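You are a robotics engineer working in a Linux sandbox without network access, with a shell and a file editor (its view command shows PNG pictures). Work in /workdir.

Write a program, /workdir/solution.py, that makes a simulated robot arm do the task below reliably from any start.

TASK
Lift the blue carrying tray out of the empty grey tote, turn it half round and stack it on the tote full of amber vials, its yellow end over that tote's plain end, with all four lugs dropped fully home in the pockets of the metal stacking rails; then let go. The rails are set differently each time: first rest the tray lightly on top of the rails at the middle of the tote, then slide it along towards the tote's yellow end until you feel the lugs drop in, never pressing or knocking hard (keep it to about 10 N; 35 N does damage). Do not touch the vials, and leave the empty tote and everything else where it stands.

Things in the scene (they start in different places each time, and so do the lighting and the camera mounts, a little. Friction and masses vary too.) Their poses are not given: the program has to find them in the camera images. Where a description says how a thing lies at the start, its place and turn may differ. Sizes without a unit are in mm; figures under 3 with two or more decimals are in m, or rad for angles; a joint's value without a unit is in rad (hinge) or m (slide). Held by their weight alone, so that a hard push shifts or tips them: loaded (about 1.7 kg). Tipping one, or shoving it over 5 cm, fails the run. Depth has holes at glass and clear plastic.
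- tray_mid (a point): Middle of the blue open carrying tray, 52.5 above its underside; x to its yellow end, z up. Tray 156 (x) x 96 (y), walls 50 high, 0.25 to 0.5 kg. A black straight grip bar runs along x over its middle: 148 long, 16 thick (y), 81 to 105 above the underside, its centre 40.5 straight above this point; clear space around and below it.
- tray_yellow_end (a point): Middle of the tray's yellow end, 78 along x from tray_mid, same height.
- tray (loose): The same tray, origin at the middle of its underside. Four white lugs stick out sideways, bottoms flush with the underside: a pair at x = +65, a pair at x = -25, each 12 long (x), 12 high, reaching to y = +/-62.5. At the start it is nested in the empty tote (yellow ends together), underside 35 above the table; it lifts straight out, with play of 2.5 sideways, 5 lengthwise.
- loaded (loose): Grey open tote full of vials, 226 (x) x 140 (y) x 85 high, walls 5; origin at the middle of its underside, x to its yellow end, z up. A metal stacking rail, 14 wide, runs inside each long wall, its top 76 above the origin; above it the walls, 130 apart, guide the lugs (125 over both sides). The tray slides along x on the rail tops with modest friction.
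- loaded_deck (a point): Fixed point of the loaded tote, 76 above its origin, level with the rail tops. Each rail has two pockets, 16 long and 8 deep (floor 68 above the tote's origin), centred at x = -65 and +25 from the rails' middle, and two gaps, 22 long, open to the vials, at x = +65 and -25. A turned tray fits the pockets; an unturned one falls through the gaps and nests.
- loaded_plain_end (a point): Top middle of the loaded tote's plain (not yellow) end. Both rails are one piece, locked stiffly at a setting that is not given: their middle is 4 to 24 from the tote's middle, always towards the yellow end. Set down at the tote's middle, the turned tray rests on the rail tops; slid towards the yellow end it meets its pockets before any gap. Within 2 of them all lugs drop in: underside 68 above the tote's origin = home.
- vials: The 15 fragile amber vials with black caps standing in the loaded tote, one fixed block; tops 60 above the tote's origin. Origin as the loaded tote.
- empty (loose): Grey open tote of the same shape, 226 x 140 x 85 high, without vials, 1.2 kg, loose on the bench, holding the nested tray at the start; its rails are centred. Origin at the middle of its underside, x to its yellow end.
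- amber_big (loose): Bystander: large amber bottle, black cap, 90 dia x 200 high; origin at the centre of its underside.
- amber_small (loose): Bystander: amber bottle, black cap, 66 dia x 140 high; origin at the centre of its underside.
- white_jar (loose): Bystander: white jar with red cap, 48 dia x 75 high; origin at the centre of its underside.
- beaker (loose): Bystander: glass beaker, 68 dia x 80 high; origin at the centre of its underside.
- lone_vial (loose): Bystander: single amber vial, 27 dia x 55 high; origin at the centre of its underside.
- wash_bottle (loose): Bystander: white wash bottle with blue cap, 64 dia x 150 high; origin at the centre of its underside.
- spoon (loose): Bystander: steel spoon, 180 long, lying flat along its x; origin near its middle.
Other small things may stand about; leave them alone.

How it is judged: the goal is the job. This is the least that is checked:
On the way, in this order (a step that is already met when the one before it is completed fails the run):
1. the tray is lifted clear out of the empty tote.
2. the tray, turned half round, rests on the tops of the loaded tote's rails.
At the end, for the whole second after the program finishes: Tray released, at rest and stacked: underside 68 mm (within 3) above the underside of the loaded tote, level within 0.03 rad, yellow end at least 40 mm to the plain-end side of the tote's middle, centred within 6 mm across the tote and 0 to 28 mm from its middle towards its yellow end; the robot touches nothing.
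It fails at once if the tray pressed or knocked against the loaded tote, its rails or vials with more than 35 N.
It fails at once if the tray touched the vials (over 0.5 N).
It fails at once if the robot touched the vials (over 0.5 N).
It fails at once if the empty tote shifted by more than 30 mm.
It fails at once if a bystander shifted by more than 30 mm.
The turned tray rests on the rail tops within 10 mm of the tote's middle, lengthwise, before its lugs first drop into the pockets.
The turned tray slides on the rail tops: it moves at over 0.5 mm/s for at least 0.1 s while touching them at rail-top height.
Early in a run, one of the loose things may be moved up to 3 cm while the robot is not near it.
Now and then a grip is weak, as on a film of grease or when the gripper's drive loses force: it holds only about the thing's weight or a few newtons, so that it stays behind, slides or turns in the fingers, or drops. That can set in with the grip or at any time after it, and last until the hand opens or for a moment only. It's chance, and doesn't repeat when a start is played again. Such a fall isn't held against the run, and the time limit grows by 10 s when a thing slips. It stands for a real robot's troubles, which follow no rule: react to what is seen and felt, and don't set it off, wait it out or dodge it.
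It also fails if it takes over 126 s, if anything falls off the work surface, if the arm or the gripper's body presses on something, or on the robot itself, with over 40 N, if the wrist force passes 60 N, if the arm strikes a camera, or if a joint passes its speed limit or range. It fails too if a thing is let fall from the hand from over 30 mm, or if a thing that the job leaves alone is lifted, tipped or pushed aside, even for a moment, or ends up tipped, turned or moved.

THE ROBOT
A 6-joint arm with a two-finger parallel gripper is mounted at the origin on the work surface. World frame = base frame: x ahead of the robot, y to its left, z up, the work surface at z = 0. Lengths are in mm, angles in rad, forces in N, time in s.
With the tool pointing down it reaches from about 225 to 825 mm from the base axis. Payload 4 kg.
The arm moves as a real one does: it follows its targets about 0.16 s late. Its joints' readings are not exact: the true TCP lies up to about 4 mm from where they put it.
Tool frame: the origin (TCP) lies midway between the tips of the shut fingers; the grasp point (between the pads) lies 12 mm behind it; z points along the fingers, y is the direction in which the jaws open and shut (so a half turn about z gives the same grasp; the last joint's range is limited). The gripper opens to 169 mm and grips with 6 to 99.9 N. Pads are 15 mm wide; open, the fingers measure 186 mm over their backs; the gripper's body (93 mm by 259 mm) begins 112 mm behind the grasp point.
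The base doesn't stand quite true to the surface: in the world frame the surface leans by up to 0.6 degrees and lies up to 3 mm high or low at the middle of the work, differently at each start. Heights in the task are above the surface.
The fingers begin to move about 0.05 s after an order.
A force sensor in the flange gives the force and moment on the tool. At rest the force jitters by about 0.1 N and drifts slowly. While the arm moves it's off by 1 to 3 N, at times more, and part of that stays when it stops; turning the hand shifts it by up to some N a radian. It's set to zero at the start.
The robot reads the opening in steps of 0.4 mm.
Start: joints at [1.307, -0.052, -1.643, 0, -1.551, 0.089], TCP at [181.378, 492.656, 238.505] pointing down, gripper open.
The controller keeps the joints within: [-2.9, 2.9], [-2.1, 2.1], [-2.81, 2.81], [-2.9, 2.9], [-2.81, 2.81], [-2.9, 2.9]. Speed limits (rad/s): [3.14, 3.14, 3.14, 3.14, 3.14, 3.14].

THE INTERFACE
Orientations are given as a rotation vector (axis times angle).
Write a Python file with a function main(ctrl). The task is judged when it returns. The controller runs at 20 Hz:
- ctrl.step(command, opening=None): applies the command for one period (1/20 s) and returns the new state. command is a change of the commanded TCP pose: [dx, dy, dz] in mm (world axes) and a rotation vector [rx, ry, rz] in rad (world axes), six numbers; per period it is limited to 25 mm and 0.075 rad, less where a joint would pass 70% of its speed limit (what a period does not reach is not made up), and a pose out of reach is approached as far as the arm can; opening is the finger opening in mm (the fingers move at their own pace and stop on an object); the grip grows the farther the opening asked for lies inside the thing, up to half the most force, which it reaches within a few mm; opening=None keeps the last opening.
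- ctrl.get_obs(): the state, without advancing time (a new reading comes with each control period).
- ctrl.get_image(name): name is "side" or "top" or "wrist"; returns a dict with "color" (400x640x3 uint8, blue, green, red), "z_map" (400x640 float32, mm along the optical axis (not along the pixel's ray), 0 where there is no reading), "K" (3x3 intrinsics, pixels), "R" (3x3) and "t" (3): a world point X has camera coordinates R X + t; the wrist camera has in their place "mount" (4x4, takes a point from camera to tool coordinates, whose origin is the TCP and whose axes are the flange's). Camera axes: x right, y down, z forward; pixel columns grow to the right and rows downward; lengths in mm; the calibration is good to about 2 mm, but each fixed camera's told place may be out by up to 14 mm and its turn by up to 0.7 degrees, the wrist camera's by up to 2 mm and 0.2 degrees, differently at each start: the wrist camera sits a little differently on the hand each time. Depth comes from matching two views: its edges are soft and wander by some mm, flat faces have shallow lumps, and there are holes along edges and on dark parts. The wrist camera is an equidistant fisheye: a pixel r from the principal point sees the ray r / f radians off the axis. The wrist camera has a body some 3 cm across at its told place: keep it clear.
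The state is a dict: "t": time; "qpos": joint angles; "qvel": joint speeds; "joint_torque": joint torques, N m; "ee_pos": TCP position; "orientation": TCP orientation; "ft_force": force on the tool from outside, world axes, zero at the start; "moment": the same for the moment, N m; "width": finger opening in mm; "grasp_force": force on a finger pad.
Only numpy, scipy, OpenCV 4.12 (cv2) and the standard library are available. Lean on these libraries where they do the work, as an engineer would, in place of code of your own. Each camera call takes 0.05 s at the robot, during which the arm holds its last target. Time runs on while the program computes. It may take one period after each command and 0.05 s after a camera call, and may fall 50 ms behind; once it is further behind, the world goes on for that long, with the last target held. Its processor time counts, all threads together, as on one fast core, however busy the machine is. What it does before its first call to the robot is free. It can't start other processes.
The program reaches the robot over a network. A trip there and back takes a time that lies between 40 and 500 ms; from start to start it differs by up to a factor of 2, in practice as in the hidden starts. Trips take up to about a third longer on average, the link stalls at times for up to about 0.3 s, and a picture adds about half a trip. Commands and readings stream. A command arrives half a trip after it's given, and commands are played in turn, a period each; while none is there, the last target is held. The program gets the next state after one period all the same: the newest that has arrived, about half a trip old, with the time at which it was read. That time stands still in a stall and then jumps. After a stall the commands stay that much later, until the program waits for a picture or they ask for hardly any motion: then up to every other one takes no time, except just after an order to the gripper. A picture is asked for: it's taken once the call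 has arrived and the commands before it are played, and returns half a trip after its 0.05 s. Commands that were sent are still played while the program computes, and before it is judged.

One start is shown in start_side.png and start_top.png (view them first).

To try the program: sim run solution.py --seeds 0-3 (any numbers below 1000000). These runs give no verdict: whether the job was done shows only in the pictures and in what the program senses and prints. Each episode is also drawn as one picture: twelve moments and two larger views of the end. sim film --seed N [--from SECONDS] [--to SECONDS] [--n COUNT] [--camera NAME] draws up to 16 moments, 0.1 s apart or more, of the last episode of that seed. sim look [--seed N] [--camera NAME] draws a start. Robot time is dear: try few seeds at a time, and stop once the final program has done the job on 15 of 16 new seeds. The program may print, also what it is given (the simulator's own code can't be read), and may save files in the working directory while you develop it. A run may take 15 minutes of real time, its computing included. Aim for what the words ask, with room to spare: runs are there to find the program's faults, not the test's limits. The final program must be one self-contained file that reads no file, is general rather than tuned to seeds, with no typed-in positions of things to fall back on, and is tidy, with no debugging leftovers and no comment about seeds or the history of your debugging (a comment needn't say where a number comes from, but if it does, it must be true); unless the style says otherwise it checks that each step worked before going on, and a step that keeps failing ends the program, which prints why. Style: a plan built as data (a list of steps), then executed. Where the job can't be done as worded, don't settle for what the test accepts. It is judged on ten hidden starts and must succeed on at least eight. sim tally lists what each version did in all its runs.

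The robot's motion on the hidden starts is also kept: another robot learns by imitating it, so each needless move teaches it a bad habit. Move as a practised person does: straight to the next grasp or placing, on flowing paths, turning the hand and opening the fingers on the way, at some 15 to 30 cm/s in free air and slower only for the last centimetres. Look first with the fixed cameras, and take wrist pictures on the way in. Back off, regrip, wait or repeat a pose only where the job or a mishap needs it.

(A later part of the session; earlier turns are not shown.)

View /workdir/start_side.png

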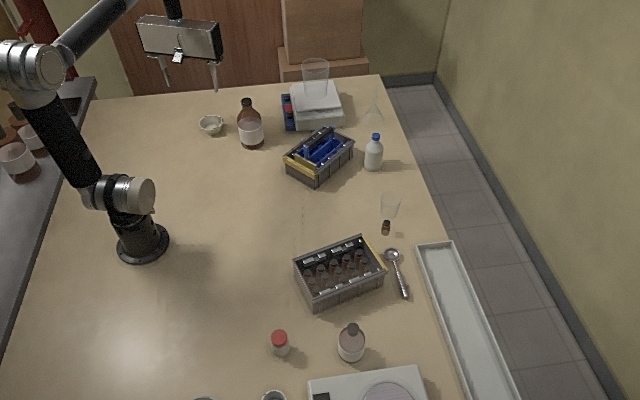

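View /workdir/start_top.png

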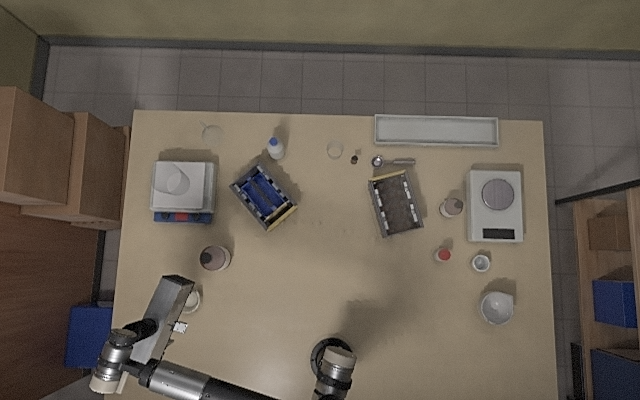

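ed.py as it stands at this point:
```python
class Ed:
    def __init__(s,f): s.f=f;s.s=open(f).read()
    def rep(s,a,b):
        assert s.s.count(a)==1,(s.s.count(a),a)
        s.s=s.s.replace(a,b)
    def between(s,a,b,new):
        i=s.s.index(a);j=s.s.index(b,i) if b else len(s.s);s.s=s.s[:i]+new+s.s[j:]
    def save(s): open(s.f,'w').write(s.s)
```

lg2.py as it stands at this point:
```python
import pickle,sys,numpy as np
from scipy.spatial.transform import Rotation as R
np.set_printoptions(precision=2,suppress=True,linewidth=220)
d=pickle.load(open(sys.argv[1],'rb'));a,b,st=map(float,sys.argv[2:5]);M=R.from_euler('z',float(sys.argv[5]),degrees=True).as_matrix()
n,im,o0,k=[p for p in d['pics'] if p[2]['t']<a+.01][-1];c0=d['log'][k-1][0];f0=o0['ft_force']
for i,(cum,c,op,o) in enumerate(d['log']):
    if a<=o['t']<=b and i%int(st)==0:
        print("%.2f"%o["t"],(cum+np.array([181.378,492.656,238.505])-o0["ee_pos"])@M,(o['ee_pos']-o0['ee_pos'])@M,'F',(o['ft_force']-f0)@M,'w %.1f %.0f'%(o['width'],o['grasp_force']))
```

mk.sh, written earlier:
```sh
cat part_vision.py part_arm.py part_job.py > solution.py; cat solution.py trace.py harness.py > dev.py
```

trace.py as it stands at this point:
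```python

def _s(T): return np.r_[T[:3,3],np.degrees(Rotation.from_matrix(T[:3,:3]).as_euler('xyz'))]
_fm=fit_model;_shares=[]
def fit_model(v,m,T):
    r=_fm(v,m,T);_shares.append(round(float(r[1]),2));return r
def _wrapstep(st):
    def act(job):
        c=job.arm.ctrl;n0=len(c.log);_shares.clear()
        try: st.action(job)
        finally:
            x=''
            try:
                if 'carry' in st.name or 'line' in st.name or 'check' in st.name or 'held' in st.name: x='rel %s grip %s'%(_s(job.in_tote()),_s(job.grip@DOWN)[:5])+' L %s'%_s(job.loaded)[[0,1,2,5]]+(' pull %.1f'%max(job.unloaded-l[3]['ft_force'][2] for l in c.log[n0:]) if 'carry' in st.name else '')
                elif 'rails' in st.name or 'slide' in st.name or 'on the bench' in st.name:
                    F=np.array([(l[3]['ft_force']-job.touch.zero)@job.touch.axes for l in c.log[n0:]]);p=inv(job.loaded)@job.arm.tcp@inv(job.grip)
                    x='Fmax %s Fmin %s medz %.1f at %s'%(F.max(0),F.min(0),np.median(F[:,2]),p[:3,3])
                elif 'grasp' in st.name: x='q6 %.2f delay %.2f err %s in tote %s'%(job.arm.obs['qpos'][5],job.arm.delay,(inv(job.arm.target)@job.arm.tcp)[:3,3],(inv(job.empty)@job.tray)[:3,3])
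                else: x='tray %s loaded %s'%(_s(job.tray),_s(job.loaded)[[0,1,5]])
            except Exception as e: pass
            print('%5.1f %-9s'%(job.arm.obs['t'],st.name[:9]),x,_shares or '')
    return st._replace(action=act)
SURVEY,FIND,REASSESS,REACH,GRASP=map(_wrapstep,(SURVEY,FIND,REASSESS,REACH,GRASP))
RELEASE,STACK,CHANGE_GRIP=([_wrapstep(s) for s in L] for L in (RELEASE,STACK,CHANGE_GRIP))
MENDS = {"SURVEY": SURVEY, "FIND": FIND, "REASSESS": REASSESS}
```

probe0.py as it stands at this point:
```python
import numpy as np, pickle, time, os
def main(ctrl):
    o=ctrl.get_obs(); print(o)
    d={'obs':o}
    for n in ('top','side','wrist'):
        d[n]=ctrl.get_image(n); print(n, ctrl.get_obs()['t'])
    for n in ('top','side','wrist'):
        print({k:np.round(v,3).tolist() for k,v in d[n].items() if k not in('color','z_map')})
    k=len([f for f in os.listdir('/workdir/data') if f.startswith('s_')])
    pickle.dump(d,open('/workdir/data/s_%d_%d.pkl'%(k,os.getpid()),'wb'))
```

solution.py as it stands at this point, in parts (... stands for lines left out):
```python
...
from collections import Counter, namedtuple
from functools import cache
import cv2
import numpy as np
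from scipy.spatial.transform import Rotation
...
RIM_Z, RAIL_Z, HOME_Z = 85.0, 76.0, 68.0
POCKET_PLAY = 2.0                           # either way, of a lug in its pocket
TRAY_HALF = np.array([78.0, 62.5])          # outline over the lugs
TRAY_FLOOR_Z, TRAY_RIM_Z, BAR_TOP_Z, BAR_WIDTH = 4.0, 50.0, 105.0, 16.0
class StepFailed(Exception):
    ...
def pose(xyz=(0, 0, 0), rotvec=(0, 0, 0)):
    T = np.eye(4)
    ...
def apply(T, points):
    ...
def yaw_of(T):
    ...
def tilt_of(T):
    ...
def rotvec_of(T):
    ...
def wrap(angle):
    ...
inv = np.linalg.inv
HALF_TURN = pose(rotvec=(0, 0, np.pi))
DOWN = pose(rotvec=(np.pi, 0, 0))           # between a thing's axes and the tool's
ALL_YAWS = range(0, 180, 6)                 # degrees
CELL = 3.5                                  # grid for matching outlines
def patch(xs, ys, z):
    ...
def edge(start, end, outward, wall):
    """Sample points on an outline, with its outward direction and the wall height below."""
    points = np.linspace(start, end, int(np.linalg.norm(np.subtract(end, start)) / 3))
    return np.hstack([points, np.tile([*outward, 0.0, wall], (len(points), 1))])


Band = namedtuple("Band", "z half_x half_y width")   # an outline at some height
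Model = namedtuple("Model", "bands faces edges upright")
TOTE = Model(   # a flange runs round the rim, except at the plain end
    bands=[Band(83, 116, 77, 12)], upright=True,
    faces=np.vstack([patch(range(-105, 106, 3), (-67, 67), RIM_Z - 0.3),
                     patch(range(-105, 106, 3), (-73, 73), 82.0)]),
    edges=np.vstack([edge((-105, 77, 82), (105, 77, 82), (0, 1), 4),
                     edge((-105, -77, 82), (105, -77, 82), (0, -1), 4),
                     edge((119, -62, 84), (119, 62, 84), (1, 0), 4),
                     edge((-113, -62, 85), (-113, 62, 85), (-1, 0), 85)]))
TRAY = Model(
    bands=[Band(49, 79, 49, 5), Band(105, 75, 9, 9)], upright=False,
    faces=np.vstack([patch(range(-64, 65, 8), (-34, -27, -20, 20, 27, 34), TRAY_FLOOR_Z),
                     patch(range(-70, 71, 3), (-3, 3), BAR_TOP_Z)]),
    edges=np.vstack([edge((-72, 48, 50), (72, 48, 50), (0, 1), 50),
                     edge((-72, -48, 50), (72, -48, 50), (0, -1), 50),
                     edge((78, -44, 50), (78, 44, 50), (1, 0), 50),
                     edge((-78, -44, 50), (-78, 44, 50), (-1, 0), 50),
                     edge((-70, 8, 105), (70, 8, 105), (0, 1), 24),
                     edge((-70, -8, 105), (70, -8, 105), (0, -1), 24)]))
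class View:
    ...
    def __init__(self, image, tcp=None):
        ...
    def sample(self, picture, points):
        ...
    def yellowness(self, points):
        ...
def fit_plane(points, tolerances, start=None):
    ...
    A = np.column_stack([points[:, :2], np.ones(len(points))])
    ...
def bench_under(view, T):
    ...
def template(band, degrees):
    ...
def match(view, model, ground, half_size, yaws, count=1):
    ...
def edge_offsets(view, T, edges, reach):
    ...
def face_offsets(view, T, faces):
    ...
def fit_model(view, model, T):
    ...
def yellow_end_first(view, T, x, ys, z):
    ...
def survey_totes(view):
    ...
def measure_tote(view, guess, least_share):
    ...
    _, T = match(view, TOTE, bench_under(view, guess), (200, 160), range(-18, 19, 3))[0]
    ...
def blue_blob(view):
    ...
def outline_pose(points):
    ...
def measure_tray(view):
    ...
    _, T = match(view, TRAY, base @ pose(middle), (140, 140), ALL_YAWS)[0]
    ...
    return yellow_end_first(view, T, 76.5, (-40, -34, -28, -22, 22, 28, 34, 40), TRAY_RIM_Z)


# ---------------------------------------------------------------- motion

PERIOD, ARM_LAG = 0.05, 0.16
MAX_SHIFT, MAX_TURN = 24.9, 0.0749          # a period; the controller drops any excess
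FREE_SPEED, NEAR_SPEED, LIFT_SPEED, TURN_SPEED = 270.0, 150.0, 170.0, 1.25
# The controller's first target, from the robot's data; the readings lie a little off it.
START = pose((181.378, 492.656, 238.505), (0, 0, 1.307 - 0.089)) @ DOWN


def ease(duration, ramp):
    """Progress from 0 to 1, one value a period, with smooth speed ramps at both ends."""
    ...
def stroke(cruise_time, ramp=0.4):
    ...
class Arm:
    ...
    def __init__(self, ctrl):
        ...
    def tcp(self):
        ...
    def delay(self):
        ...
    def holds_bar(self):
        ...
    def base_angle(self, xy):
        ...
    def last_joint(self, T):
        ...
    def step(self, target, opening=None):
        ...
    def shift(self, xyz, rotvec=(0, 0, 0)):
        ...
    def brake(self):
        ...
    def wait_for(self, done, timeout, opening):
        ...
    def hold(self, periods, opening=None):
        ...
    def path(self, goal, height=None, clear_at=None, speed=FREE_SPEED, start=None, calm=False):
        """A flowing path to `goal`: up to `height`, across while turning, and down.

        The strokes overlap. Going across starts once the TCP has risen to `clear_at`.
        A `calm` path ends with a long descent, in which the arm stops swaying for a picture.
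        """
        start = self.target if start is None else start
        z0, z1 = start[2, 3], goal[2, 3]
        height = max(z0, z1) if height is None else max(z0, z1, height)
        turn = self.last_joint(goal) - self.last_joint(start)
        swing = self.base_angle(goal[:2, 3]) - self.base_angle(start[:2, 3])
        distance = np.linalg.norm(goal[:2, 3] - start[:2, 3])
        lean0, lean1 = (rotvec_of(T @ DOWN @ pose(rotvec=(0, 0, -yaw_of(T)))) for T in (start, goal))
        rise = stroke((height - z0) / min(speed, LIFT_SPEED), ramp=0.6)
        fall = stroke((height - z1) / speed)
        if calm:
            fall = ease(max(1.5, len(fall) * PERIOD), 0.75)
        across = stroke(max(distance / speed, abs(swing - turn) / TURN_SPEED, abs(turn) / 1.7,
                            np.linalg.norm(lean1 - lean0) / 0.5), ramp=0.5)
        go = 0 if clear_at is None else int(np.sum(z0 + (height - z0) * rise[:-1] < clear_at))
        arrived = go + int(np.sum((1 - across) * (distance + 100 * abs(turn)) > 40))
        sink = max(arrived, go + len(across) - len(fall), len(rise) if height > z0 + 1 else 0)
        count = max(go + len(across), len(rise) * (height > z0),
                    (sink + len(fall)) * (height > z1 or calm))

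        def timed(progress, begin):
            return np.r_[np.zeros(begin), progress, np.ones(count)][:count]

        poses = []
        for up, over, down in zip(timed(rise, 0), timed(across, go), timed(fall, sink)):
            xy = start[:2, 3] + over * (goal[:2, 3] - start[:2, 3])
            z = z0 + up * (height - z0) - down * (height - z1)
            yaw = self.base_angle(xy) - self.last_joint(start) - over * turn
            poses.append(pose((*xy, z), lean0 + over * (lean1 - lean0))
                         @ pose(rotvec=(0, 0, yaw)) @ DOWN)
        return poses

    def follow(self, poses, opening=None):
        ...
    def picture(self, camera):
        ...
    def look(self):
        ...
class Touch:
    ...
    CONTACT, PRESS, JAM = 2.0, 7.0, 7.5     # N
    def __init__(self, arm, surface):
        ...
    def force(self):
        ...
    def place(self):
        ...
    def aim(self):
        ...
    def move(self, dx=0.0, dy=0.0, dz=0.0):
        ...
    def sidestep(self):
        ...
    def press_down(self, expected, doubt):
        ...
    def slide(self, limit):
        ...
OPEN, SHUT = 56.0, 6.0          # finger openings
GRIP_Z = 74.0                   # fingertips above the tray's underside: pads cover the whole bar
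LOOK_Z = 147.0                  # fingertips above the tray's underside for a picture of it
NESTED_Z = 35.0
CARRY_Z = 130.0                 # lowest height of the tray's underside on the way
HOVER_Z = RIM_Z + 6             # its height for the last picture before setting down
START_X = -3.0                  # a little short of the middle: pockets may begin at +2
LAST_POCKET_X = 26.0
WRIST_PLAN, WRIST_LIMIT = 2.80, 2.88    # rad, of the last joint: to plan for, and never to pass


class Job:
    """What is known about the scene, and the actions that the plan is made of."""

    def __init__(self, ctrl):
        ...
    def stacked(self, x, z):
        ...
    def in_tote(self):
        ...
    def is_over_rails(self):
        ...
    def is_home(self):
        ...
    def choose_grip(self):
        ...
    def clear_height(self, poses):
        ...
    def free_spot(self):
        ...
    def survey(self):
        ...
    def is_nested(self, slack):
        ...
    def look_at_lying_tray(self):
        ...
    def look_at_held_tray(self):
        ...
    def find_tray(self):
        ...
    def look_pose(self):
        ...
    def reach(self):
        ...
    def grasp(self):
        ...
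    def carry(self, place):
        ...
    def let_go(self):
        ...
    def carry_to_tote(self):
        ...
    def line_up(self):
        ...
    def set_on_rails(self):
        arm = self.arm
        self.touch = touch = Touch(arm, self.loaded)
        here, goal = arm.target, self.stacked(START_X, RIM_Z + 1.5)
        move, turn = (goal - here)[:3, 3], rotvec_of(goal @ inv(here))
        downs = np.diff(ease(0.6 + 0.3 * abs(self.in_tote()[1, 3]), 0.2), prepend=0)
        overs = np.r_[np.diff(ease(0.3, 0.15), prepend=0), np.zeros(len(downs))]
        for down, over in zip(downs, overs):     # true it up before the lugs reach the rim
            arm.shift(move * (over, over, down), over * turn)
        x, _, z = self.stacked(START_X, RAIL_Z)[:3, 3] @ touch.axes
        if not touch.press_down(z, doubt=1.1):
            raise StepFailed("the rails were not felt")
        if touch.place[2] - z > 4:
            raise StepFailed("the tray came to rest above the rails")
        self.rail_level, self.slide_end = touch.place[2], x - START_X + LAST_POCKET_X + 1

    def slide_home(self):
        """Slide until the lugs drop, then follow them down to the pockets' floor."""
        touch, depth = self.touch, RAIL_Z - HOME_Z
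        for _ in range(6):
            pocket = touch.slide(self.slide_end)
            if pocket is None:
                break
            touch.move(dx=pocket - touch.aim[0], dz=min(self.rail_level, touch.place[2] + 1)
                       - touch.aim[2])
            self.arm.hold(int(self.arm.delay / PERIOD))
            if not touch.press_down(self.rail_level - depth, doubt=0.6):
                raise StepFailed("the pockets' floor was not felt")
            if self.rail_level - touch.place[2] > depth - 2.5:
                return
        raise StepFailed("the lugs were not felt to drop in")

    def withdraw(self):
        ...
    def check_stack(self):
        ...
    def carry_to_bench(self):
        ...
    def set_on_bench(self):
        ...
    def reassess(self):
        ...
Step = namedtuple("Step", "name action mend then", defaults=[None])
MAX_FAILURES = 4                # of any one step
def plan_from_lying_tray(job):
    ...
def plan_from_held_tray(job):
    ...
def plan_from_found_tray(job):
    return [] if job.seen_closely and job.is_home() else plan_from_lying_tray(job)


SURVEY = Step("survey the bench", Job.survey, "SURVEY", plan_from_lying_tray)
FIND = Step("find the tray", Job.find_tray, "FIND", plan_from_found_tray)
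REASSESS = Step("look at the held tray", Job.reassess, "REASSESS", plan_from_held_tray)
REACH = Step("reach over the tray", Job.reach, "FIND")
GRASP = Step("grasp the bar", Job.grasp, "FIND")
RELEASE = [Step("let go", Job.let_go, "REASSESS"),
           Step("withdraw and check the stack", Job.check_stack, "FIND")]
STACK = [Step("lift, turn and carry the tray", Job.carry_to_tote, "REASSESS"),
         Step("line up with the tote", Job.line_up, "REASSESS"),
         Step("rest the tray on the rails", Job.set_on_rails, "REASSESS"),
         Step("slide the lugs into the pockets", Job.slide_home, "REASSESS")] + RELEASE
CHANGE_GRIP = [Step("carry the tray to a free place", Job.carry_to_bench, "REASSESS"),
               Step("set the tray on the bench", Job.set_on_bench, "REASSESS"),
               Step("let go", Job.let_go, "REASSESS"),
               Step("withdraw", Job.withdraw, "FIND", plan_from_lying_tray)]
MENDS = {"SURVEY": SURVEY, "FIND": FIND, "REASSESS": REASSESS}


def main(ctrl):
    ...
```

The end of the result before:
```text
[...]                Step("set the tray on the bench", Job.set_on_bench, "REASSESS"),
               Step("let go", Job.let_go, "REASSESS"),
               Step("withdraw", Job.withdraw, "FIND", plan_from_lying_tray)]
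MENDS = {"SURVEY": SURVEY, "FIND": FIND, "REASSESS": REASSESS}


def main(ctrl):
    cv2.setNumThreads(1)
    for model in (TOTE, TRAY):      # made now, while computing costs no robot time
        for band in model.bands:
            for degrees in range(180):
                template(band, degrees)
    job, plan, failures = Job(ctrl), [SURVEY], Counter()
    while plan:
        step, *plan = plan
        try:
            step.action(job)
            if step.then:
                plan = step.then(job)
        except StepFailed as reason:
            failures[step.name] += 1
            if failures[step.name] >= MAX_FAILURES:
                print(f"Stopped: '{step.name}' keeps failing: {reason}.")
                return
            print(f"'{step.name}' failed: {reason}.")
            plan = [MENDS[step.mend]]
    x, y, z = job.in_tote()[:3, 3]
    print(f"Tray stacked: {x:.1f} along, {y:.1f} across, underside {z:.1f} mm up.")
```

```bash
cd /workdir; python - <<'E'
from ed import Ed
e=Ed('part_arm.py')
e.rep("        lean0, lean1 = (rotvec_of(T @ DOWN @ pose(rotvec=(0, 0, -yaw_of(T)))) for T in (start, goal))","        lean0, lean1 = (rotvec_of(T @ DOWN @ pose(rotvec=(0, 0, -yaw_of(T))))\n                        for T in (start, goal))")
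e.rep("FREE_SPEED, NEAR_SPEED, LIFT_SPEED, TURN_SPEED = 270.0, 150.0, 170.0, 1.25","FREE_SPEED, NEAR_SPEED, LIFT_SPEED = 270.0, 150.0, 170.0\nTURN_SPEED = 1.25                           # rad/s")
e.save()
e=Ed('part_job.py')
e.rep("LAST_POCKET_X = 26.0\n","END_X = 27.0                    # past the farthest pockets, well short of any gap\n")
e.rep("x - START_X + LAST_POCKET_X + 1","x + END_X - START_X")
e.rep('''            touch.move(dx=pocket - touch.aim[0], dz=min(self.rail_level, touch.place[2] + 1)
                       - touch.aim[2])
''','''            level = min(self.rail_level, touch.place[2] + 1)
            touch.move(dx=pocket - touch.aim[0], dz=level - touch.aim[2])
''')
e.s=e.s.replace("STACK[1:]","SET_DOWN")
e.between('STACK = [Step("lift','CHANGE_GRIP = [','''SET_DOWN = [Step("line up with the tote", Job.line_up, "REASSESS"),
            Step("rest the tray on the rails", Job.set_on_rails, "REASSESS"),
            Step("slide the lugs into the pockets", Job.slide_home, "REASSESS")] + RELEASE
STACK = [Step("lift, turn and carry the tray", Job.carry_to_tote, "REASSESS")] + SET_DOWN
''')
e.save()
e=Ed('part_vision.py')
e.rep('Model = namedtuple("Model", "bands faces edges upright")','# Bands serve the search, faces and edges the exact fit; an upright thing leans as the bench does.\nModel = namedtuple("Model", "bands faces edges upright")')
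e.save()
e=Ed('trace.py')
e.s=e.s.replace("RELEASE,STACK,CHANGE_GRIP","RELEASE,STACK,SET_DOWN,CHANGE_GRIP");e.save()
E
sh mk.sh
cat > t8.py <<'E'
import pickle,glob
from solution import *
class C:
    def __init__(s,d,o):s.d=d;s.o=o
    def get_obs(s):return s.o
    def get_image(s,n):return s.d
o0=pickle.load(open(glob.glob('data/s_*')[0],'rb'))['obs']
for fn in sorted(glob.glob('data/[rs]_*')):
    d=pickle.load(open(fn,'rb'));j=Job(C(d['top'] if 'top' in d else d['pics'][0][1],o0));j.survey();ok=j.choose_grip();j.arm.target=j.tray@j.grip
    r=j.arm.path(j.loaded@HALF_TURN@pose((-30*np.sign(j.grip[0,0]),0,0))@j.grip);print(fn,ok,round(j.clear_height(r[::3])),round(j.clear_height(r[-1:])))
E
python t8.py
sim run dev.py --seeds 20 | tail -7; python lg2.py data/r_10856.pkl 20.5 26 2 0.8
inj(){ (cat solution.py trace.py; sed "s/__INJ__/$1/" inject.py; cat harness.py) > inj$2.py; sim run inj$2.py --seeds $2 | grep -v -e survey -e 'let go'; }
inj "('frac',0.14,8)" 14
```

```text
data/r_22900.pkl True 130 130
data/r_28593.pkl True 130 130
data/r_43410.pkl True 130 130
data/r_57168.pkl True 130 130
data/r_62817.pkl False 130 130
data/r_69616.pkl True 155 155
data/s_0_1107.pkl True 130 130
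data/s_1_1106.pkl True 130 130
data/s_2_1109.pkl True 155 155
data/s_3_1108.pkl True 130 130
data/s_4_1640.pkl True 130 130
data/s_5_1638.pkl True 130 130
     29.7 slide the Fmax [0.77 1.32 8.1 ] Fmin [-1.64 -0.92 -0.86] medz 0.3 at [ 3.35 -0.03 67.81] 
     30.4 let go    tray [ 460.67 -350.93   95.49    0.1     0.42 -179.69] loaded [ 464.51 -351.89    0.64] 
     32.4 withdraw  rel [ 3.46  0.25 67.82  0.1  -0.04 -0.15] grip [-0.18 -0.09 74.18  0.11 -0.08] L [ 464.82 -351.94    6.3     0.56] [0.83, 0.69]
    Tray stacked: 3.5 along, 0.3 across, underside 67.8 mm up.
    saved /workdir/data/r_10856.pkl
seed 20 drawn, picture: /workdir/pics/film_43_20.png
1 run
20.52 [ -0.17  -0.55 -13.21] [ -0.21  -0.61 -12.56] F [-0.28  0.4  -0.01] w 15.5 50
20.62 [ -0.17  -0.55 -13.31] [ -0.22  -0.61 -12.72] F [-0.03  0.33 -0.08] w 15.5 50
20.72 [ -0.17  -0.55 -13.42] [ -0.23  -0.6  -12.85] F [-0.29  0.22 -0.06] w 15.5 50
20.77 [ -0.17  -0.55 -13.53] [ -0.22  -0.6  -12.89] F [ 0.07  0.33 -0.09] w 15.5 50
20.86 [ -0.16  -0.55 -13.62] [ -0.22  -0.61 -12.95] F [-0.22  0.35 -0.06] w 15.5 50
20.99 [ -0.16  -0.55 -13.69] [ -0.22  -0.61 -13.08] F [-0.21  0.22 -0.19] w 15.5 50
21.07 [ -0.16  -0.55 -13.8 ] [ -0.22  -0.61 -13.14] F [-0.15  0.09  0.16] w 15.5 50
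21.18 [ -0.16  -0.55 -13.88] [ -0.22  -0.61 -13.23] F [-0.16  0.06 -0.1 ] w 15.5 50
21.26 [ -0.16  -0.55 -13.96] [ -0.21  -0.61 -13.31] F [0.24 0.27 0.02] w 15.5 50
21.41 [ -0.16  -0.55 -14.06] [ -0.21  -0.61 -13.47] F [-0.35  0.2  -0.05] w 15.5 50
21.48 [ -0.16  -0.55 -14.17] [ -0.21  -0.61 -13.54] F [-0.39  0.3  -0.01] w 15.5 50
21.57 [ -0.16  -0.55 -14.28] [ -0.21  -0.61 -13.62] F [-0.24  0.01 -0.05] w 15.5 50
21.68 [ -0.16  -0.55 -14.34] [ -0.2   -0.63 -13.65] F [-0.1   0.11  0.3 ] w 15.5 50
21.76 [ -0.16  -0.55 -14.35] [ -0.2   -0.63 -13.65] F [-0.28  0.31  0.77] w 15.5 50
21.86 [ -0.16  -0.55 -14.36] [ -0.2   -0.63 -13.66] F [-0.35  0.17  1.4 ] w 15.5 50
22.02 [ -0.16  -0.55 -14.37] [ -0.19  -0.64 -13.67] F [-0.59  0.44  2.63] w 15.5 50
22.08 [ -0.18  -0.55 -12.54] [ -0.19  -0.64 -13.68] F [-0.58  0.52  3.24] w 15.5 50
22.20 [ -0.18  -0.55 -12.54] [ -0.18  -0.65 -13.7 ] F [-1.07  0.82  4.49] w 15.5 50
22.32 [ -0.16  -0.55 -12.54] [ -0.16  -0.65 -13.71] F [-1.19  0.98  5.56] w 15.5 50
22.42 [ -0.06  -0.55 -12.53] [ -0.16  -0.66 -13.72] F [-1.48  1.6   6.78] w 15.5 50
22.43 [  0.11  -0.55 -12.54] [ -0.16  -0.65 -13.73] F [-1.49  1.29  6.62] w 15.5 50
22.51 [  0.37  -0.55 -12.52] [ -0.15  -0.66 -13.74] F [-1.85  1.42  7.53] w 15.5 50
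22.73 [  0.69  -0.55 -13.72] [ -0.15  -0.66 -13.74] F [-1.55  1.17  7.8 ] w 15.5 50
22.82 [  1.    -0.55 -13.72] [ -0.18  -0.64 -13.73] F [-0.4   0.42  7.32] w 15.5 50
22.92 [  1.31  -0.56 -13.71] [ -0.2   -0.63 -13.73] F [-0.18  0.24  6.97] w 15.5 50
23.01 [  1.62  -0.56 -13.71] [ -0.19  -0.63 -13.72] F [-0.33  0.01  5.81] w 15.5 50
23.11 [  1.93  -0.56 -13.72] [ -0.2   -0.63 -13.68] F [-0.28  0.04  3.23] w 15.5 50
23.21 [  2.24  -0.56 -13.72] [ -0.2   -0.63 -13.67] F [-0.11  0.31  2.48] w 15.5 50
23.32 [  2.54  -0.56 -13.71] [ -0.19  -0.61 -13.7 ] F [-0.51 -0.13  3.85] w 15.5 50
23.42 [  2.85  -0.56 -13.71] [ -0.12  -0.52 -13.69] F [-0.73 -0.65  4.1 ] w 15.5 50
23.52 [  3.16  -0.56 -13.7 ] [  0.05  -0.34 -13.69] F [-0.64 -0.26  4.01] w 15.5 50
23.58 [  3.47  -0.56 -13.71] [  0.25  -0.23 -13.7 ] F [-1.23 -0.3   4.33] w 15.5 50
23.58 [  3.78  -0.56 -13.7 ] [  0.25  -0.23 -13.7 ] F [-1.23 -0.3   4.33] w 15.5 50
23.81 [  4.09  -0.56 -13.7 ] [  1.51  -0.29 -13.7 ] F [-1.17  0.3   4.06] w 15.5 50
23.90 [  4.4   -0.56 -13.71] [  1.96  -0.37 -13.7 ] F [-1.31  0.37  4.06] w 15.5 50
23.98 [  4.71  -0.57 -13.72] [  2.26  -0.41 -13.71] F [-1.17  0.34  4.14] w 15.5 50
24.12 [  5.02  -0.57 -13.72] [  2.53  -0.48 -13.71] F [-1.49 -0.05  4.17] w 15.5 50
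24.22 [  5.33  -0.57 -13.72] [  2.76  -0.52 -13.71] F [-1.47  0.25  4.01] w 15.5 50
24.27 [  5.64  -0.57 -13.72] [  2.93  -0.55 -13.71] F [-0.9   0.1   4.38] w 15.5 50
24.42 [  5.95  -0.57 -13.73] [  3.37  -0.59 -13.73] F [-1.37  0.09  3.8 ] w 15.5 50
24.49 [  6.26  -0.57 -13.76] [  3.6   -0.6  -13.74] F [-1.26  0.33  3.99] w 15.5 50
24.57 [  6.57  -0.57 -13.77] [  3.86  -0.6  -13.76] F [-1.27  0.37  3.8 ] w 15.5 50
24.68 [  6.88  -0.57 -13.8 ] [  4.2   -0.58 -13.82] F [-1.66  0.34  3.02] w 15.5 50
24.78 [  6.2   -0.57 -13.61] [  4.57  -0.55 -14.09] F [-0.99  0.42  2.49] w 15.5 50
24.88 [  6.2   -0.57 -13.61] [  5.03  -0.47 -14.5 ] F [-0.17  0.47 -0.59] w 15.5 50
24.99 [  6.2   -0.57 -13.61] [  5.3   -0.43 -14.64] F [-0.61 -0.05 -0.57] w 15.5 50
25.11 [  6.2   -0.57 -13.61] [  5.8   -0.55 -14.29] F [-0.3   0.06 -0.74] w 15.5 50
25.20 [  6.2   -0.57 -13.61] [  6.19  -0.64 -14.06] F [-0.47  0.64 -0.55] w 15.5 50
25.30 [  6.2   -0.57 -13.61] [  6.56  -0.7  -13.93] F [-0.13  0.33 -0.44] w 15.5 50
25.42 [  6.2   -0.57 -13.61] [  6.93  -0.72 -13.84] F [-0.64  0.22 -0.58] w 15.5 50
25.48 [  6.2   -0.57 -13.91] [  7.02  -0.64 -13.84] F [-0.37  0.05 -0.68] w 15.5 50
25.58 [  6.21  -0.57 -14.34] [  6.94  -0.57 -13.85] F [-0.55  0.21 -0.64] w 15.5 50
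25.69 [  6.21  -0.57 -14.78] [  6.8   -0.48 -13.84] F [-0.4   0.21 -0.85] w 15.5 50
25.82 [  6.21  -0.58 -15.21] [  6.76  -0.45 -13.84] F [-0.05 -0.18 -0.58] w 15.5 50
25.92 [  6.22  -0.58 -15.64] [  6.74  -0.43 -13.85] F [-0.36 -0.14 -0.58] w 15.5 50
seed 14: ran (38.2 s, 0.85 s of it while the program computed)
  peaks (forces smoothed over 0.04 s; joint_speed as a share of its limit): {'wrist_N': 3.48, 'joint_speed': 0.45}
  printed:
      5.0 reach ove tray [612.33 217.5   36.76  -0.26   0.14  99.14] loaded [ 601.49 -237.99   14.  ] [0.72, 0.71]
      6.8 grasp the q6 1.83 delay 0.43 err [ 0.68 -0.64 -0.3 ] in tote [ 1.22  0.66 34.97] 
    inject at 8.6333
      9.8 lift, tur rel [ 77.97 306.74 134.33   0.26  -0.35 -65.25] grip [ 0.  0. 74. -0.  0.] L [ 601.49 -237.99    0.     14.  ] pull 4.5 
    'lift, turn and carry the tray' failed: the tray slipped out of the fingers.
      9.8 look at t rel [ 77.97 306.74 134.33   0.26  -0.35 -65.25] grip [ 0.  0. 74. -0.  0.] L [ 601.49 -237.99    0.     14.  ] 
     14.3 find the  tray [620.05 169.05 109.85   0.     0.   166.8 ] loaded [ 601.49 -237.99   14.  ] [0.0]
     17.4 reach ove tray [620.05 169.05 109.85   0.     0.   166.8 ] loaded [ 601.49 -237.99   14.  ] [0.0]
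    'reach over the tray' failed: no upright tray is seen; it may have fallen over.
     20.9 find the  tray [621.49 198.64 107.21   0.     0.   112.36] loaded [ 601.49 -237.99   14.  ] [0.0]
     23.9 reach ove tray [621.49 198.64 107.21   0.     0.   112.36] loaded [ 601.49 -237.99   14.  ] [0.0]
    'reach over the tray' failed: no upright tray is seen; it may have fallen over.
     27.4 find the  tray [624.29 196.06 107.36   0.     0.   113.23] loaded [ 601.49 -237.99   14.  ] [0.0]
     29.7 reach ove tray [624.29 196.06 107.36   0.     0.   113.23] loaded [ 601.49 -237.99   14.  ] [0.0]
    'reach over the tray' failed: no upright tray is seen; it may have fallen over.
     33.2 find the  tray [622.17 198.93 107.29   0.     0.   113.75] loaded [ 601.49 -237.99   14.  ] [0.0]
     35.4 reach ove tray [622.17 198.93 107.29   0.     0.   113.75] loaded [ 601.49 -237.99   14.  ] [0.0]
    Stopped: 'reach over the tray' keeps failing: no upright tray is seen; it may have fallen over.
    saved /workdir/data/r_27875.pkl
seed 14 drawn, picture: /workdir/pics/film_44_14.png
1 run
```

```bash
cd /workdir; python - <<'E'
import pickle,cv2,numpy as np
d=pickle.load(open('/workdir/data/r_27875.pkl','rb'));P=d['pics']
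cv2.imwrite('/workdir/pics/w.png',np.vstack([np.hstack([P[2][1]['color'],P[5][1]['color']]),np.hstack([cv2.resize(P[3][1]['color'][80:240,230:486],(640,400)),P[9][1]['color']])]))
E
```

View /workdir/pics/w.png

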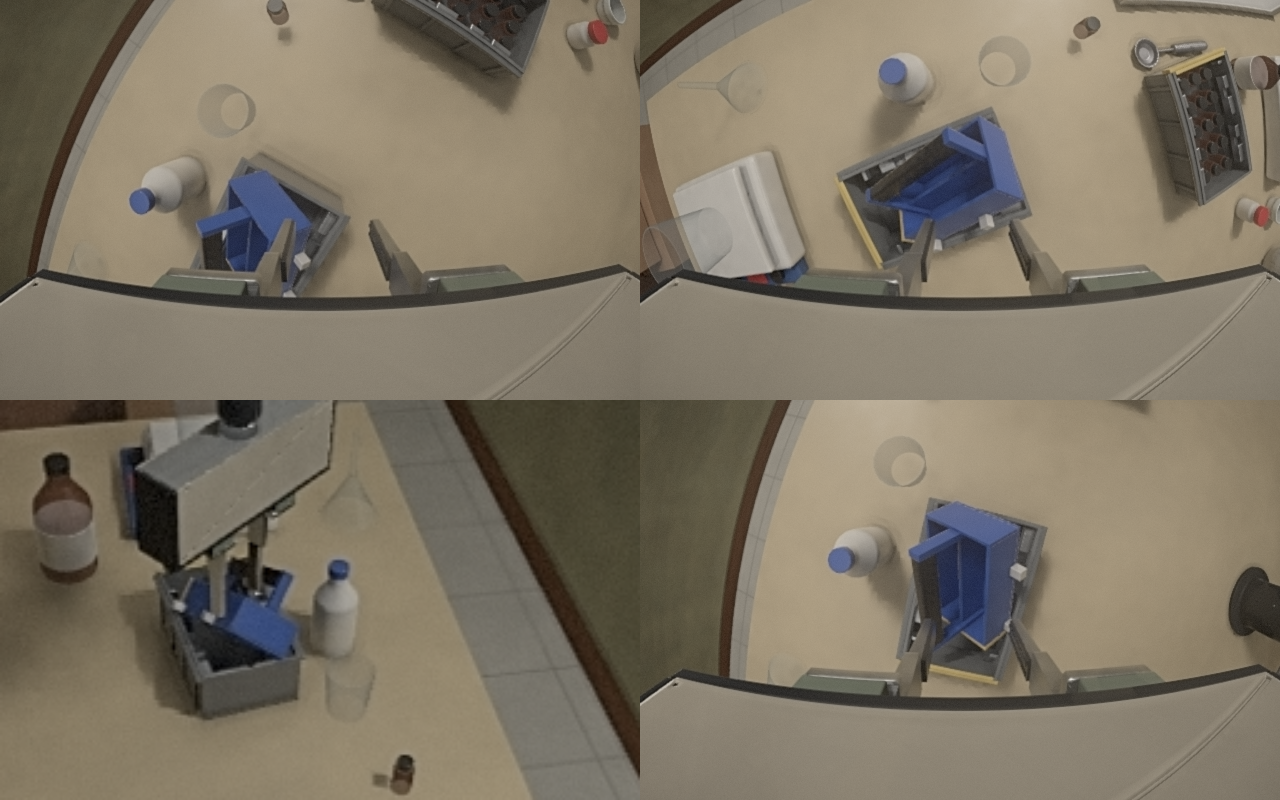

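```bash
cd /workdir; md5sum solution.py; sim run solution.py --seeds 1001-1008
```

```text
1bd2287e47f0fb4446a7eb8c9320d983  solution.py
seed 1001: ran (3.76 s, 0.58 s of it while the program computed)
  peaks (forces smoothed over 0.04 s; joint_speed as a share of its limit): {'wrist_N': 0.04, 'joint_speed': 0.0}
  printed:
    'survey the bench' failed: neither tote holds the blue tray.
    'survey the bench' failed: neither tote holds the blue tray.
    'survey the bench' failed: neither tote holds the blue tray.
    Stopped: 'survey the bench' keeps failing: neither tote holds the blue tray.
seed 1002: ran (38.73 s, 0.52 s of it while the program computed)
  peaks (forces smoothed over 0.04 s; joint_speed as a share of its limit): {'wrist_N': 5.23, 'joint_speed': 0.24}
  printed:
    Tray stacked: 22.7 along, 0.2 across, underside 67.8 mm up.
seed 1003: ran (38.0 s, 0.52 s of it while the program computed)
  peaks (forces smoothed over 0.04 s; joint_speed as a share of its limit): {'wrist_N': 11.13, 'joint_speed': 0.5}
  printed:
    Tray stacked: 20.9 along, -0.4 across, underside 68.1 mm up.
seed 1004: ran (30.42 s, 0.51 s of it while the program computed)
  peaks (forces smoothed over 0.04 s; joint_speed as a share of its limit): {'wrist_N': 4.67, 'joint_speed': 0.23}
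  printed:
    Tray stacked: 14.0 along, -0.8 across, underside 67.8 mm up.
seed 1005: ran (32.72 s, 0.52 s of it while the program computed)
  peaks (forces smoothed over 0.04 s; joint_speed as a share of its limit): {'wrist_N': 5.29, 'joint_speed': 0.28}
  printed:
    Tray stacked: 14.7 along, -0.1 across, underside 67.9 mm up.
seed 1006: ran (51.49 s, 0.74 s of it while the program computed)
  peaks (forces smoothed over 0.04 s; joint_speed as a share of its limit): {'wrist_N': 5.21, 'joint_speed': 0.52}
  printed:
    'lift, turn and carry the tray' failed: the tray slipped out of the fingers.
    Tray stacked: 12.7 along, -0.8 across, underside 68.0 mm up.
seed 1007: ran (31.17 s, 0.5 s of it while the program computed)
  peaks (forces smoothed over 0.04 s; joint_speed as a share of its limit): {'wrist_N': 4.62, 'joint_speed': 0.17}
  printed:
    Tray stacked: 14.7 along, 0.1 across, underside 67.9 mm up.
seed 1008: ran (36.55 s, 0.52 s of it while the program computed)
  peaks (forces smoothed over 0.04 s; joint_speed as a share of its limit): {'wrist_N': 4.13, 'joint_speed': 0.52}
  printed:
    Tray stacked: 20.6 along, -0.3 across, underside 68.0 mm up.
seed 1002 drawn, picture: /workdir/pics/film_52_1002.png
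seed 1003 drawn, picture: /workdir/pics/film_52_1003.png
seed 1004 drawn, picture: /workdir/pics/film_52_1004.png
seed 1005 drawn, picture: /workdir/pics/film_52_1005.png
seed 1006 drawn, picture: /workdir/pics/film_52_1006.png
seed 1007 drawn, picture: /workdir/pics/film_52_1007.png
seed 1008 drawn, picture: /workdir/pics/film_52_1008.png
8 run
```

```bash
cd /workdir; mkdir -p old; sed -i "s#/workdir/data/s_%d_%d.pkl'%(k,os.getpid())#/workdir/data/s_glare.pkl'#" probe0.py; sim run probe0.py --seeds 1001 >/dev/null; python - <<'E'
import pickle,cv2,numpy as np
d=pickle.load(open('/workdir/data/s_glare.pkl','rb'))
cv2.imwrite('/workdir/pics/w.png',np.hstack([cv2.resize(d['top']['color'][100:330,150:520],None,fx=2.6,fy=2.6)[:598],cv2.resize(d['side']['color'],(957,598))]))
E
sim film --seed 1006 --from 7 --to 22 --n 16; sim film --seed 1003 --from 6 --to 13.5 --n 16
```

View /workdir/pics/w.png

```text
picture: /workdir/pics/part_3_1006.png
picture: /workdir/pics/part_4_1003.png
```

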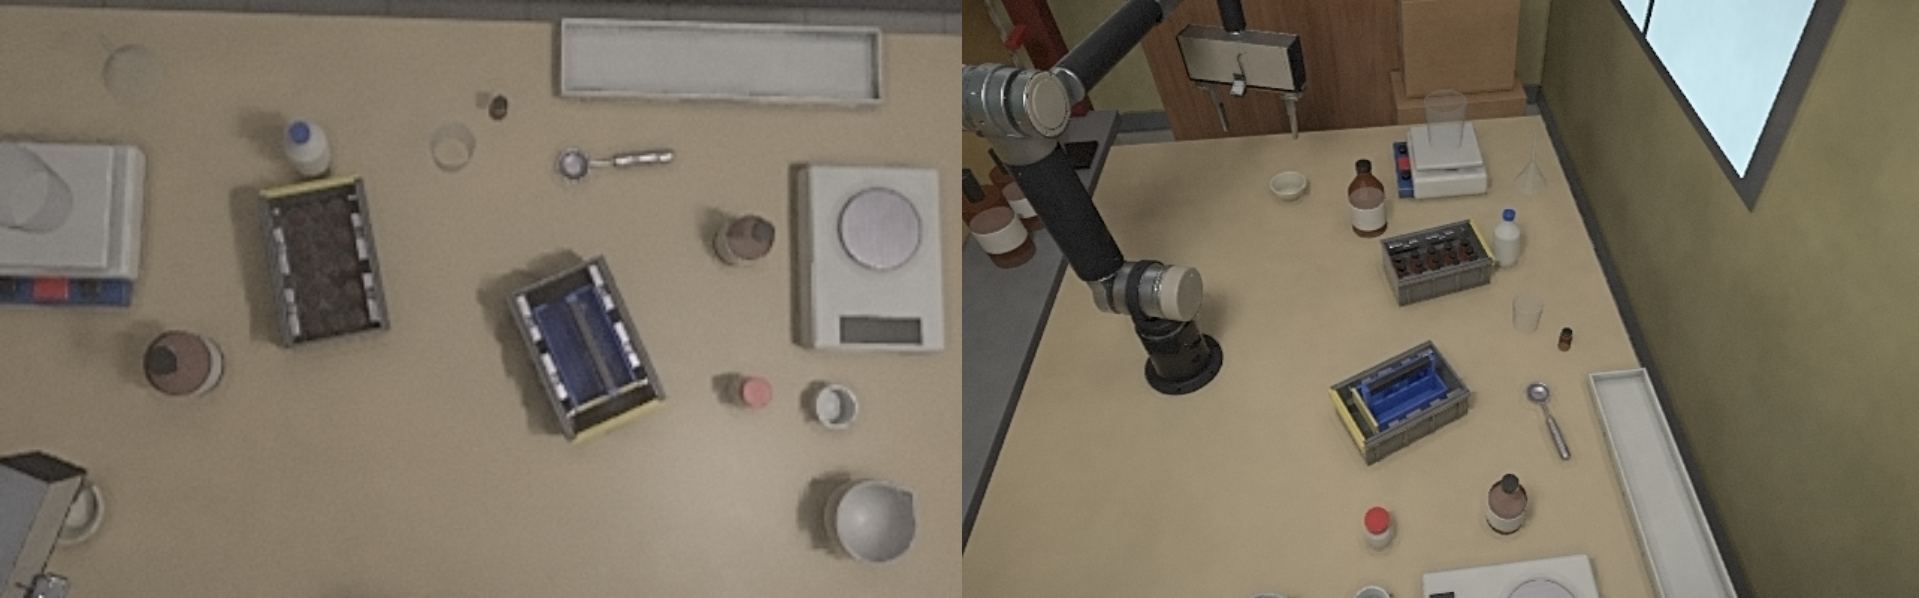

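```bash
cd /workdir; cat > t9.py <<'E'
import pickle,glob
from solution import *
np.set_printoptions(precision=0,suppress=True,linewidth=200)
def st(v,P):
    b,g,r=v.sample(v.color,P)[0].astype(float).T;return np.array([b-r,b-g,b])
fl=patch(range(-60,61,4),(-36,-30,-24,24,30,36),4);rim=patch(range(-100,100,2),(-73,-67,67,73),84)
d=pickle.load(open('data/s_glare.pkl','rb'));v=View(d['top'])
for s,T in match(v,TOTE,bench_under(v,pose((500,0,0))),(400,600),ALL_YAWS,count=2): print(s,np.percentile(st(v,apply(T@pose((0,0,35)),fl)),[10,50,90],axis=1).T.ravel())
for fn in sorted(glob.glob('data/[rp]_*')):
    d=pickle.load(open(fn,'rb'));e,l,_=survey_totes(View(d['top'] if 'top' in d else d['pics'][0][1]))
    for p in d['pics']:
        im,o=p[1],p[3] if 'top' in d else p[2]
        if 'mount' not in im:continue
        v=View(im,pose(o['ee_pos'],o['orientation']))
        try:U=measure_tray(v);T=measure_tote(v,min((e,l),key=lambda T:np.linalg.norm(T[:2,3]-o['ee_pos'][:2])),.2)
        except StepFailed:continue
        ok=abs(face_offsets(v,U,fl))<3;ok2=abs(face_offsets(v,T,rim))<3
        if ok.sum()>20:print(fn[5:12],'floor',np.percentile(st(v,apply(U,fl[ok])),[10,50],axis=1).T.ravel(),'rim',np.percentile(st(v,apply(T,rim[ok2])),[50,95],axis=1).T.ravel())
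E
python t9.py
```

View /workdir/pics/part_3_1006.png

View /workdir/pics/part_4_1003.png

```text
1.0288302 [-13. -11.  -9.  -5.  -5.  -4.  45.  52.  59.]
0.99020326 [ 7. 19. 24.  9. 19. 23. 74. 82. 90.]
p_428_3 floor [28. 36. 24. 30. 83. 92.] rim [ -7.  -4.  -4.  -2. 123. 135.]
p_428_3 floor [34. 40. 29. 33. 87. 95.] rim [ -6.  -5.  -4.  -2. 129. 138.]
p_428_3 floor [36. 41. 30. 34. 90. 97.] rim [ -6.  -4.  -4.  -2. 129. 144.]
p_496_- floor [40. 42. 33. 35. 74. 85.] rim [ -6.  -4.  -4.  -3. 118. 134.]
p_496_- floor [41. 45. 33. 37. 72. 90.] rim [ -6.  -4.  -4.  -2. 121. 137.]
p_496_- floor [42. 47. 34. 39. 74. 94.] rim [ -6.  -4.  -4.  -2. 126. 140.]
p_588_- floor [33. 38. 28. 32. 67. 81.] rim [-11. -10.  -6.  -5. 122. 130.]
p_588_- floor [34. 40. 29. 34. 69. 84.] rim [-12. -10.  -6.  -5. 125. 134.]
p_588_- floor [36. 40. 30. 34. 70. 83.] rim [-12. -11.  -7.  -6. 128. 139.]
r_10856 floor [ 41.  47.  34.  38.  88. 102.] rim [ -6.  -5.  -3.  -2. 124. 133.]
r_10856 floor [ 30.  49.  26.  39.  76. 103.] rim [ -7.  -4.  -4.  -2. 114. 128.]
r_10856 floor [ 33.  49.  28.  38.  76. 101.] rim [ -5.  -3.  -2.  -1. 107. 119.]
r_10856 floor [33. 46. 28. 37. 76. 94.] rim [ -5.  -3.  -2.  -1. 108. 122.]
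r_22900 floor [ 42.  57.  34.  44. 101. 122.] rim [ -8.  -6.  -4.  -3. 142. 154.]
r_22900 floor [ 38.  54.  30.  41.  89. 116.] rim [ -7.  -6.  -4.  -3. 141. 153.]
r_22900 floor [ 35.  53.  29.  40.  82. 115.] rim [ -7.  -4.  -4.  -2. 134. 173.]
r_22900 floor [ 38.  53.  30.  40.  84. 114.] rim [ -7.  -4.  -4.  -2. 143. 157.]
r_27875 floor [27. 42. 23. 34. 73. 92.] rim [ -5.  -4.  -4.  -3. 115. 126.]
r_28593 floor [ 43.  52.  34.  41.  80. 100.] rim [-10.  -9.  -5.  -4. 130. 146.]
r_28593 floor [ 35.  51.  29.  40.  81. 105.] rim [-11.  -9.  -6.  -5. 144. 172.]
r_28593 floor [ 34.  51.  28.  40.  81. 106.] rim [-10.  -7.  -6.  -3. 135. 179.]
r_28593 floor [ 35.  50.  30.  40.  82. 105.] rim [-10.  -8.  -6.  -4. 138. 160.]
r_43410 floor [33. 39. 27. 31. 54. 72.] rim [ -4.  -3.  -4.  -3. 101. 110.]
r_43410 floor [33. 39. 27. 31. 55. 73.] rim [ -4.  -3.  -4.  -3.  94. 104.]
r_43410 floor [33. 41. 27. 33. 60. 72.] rim [ -3.  10.  -4.   6. 112. 138.]
r_43410 floor [33. 40. 27. 32. 59. 72.] rim [ -2.   0.  -3.  -1. 105. 130.]
r_43410 floor [35. 39. 29. 32. 61. 68.] rim [ -3.  -1.  -3.  -1.  99. 116.]
r_57168 floor [ 43.  53.  36.  43.  76. 102.] rim [ -4.  -3.  -2.  -1. 123. 132.]
r_57168 floor [ 51.  56.  40.  44.  89. 103.] rim [ -4.  -1.  -2.   0.  98. 124.]
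r_57168 floor [47. 53. 38. 42. 84. 98.] rim [ -3.   0.  -1.   1. 105. 120.]
r_57168 floor [ 50.  54.  40.  43.  90. 101.] rim [ -3.  -1.  -2.   0. 103. 120.]
r_62817 floor [ 36.  46.  29.  36.  82. 100.] rim [ -7.  -5.  -3.  -2. 120. 130.]
r_62817 floor [ 27.  46.  24.  36.  72. 105.] rim [ -8.  -7.  -4.  -3. 131. 145.]
r_62817 floor [ 33.  45.  28.  36.  85. 106.] rim [ -8.  -6.  -4.  -2. 122. 138.]
r_62817 floor [35. 42. 30. 35. 87. 95.] rim [ -7.  -5.  -3.  -2. 108. 134.]
r_62817 floor [39. 45. 32. 36. 86. 97.] rim [ -6.  -2.  -2.   0. 122. 138.]
r_62817 floor [ 39.  44.  32.  35.  88. 100.] rim [ -5.  -3.  -2.   0. 122. 138.]
r_69616 floor [34. 40. 29. 34. 89. 95.] rim [ -6.  -5.  -4.  -3. 130. 141.]
r_69616 floor [ 31.  41.  27.  36.  91. 100.] rim [ -7.  -4.  -4.  -2. 102. 118.]
r_69616 floor [ 35.  44.  30.  37.  93. 102.] rim [ -5.  -2.  -3.   0. 116. 128.]
r_69616 floor [ 36.  43.  31.  36.  94. 102.] rim [ -6.  -2.  -3.  -1. 111. 125.]
```

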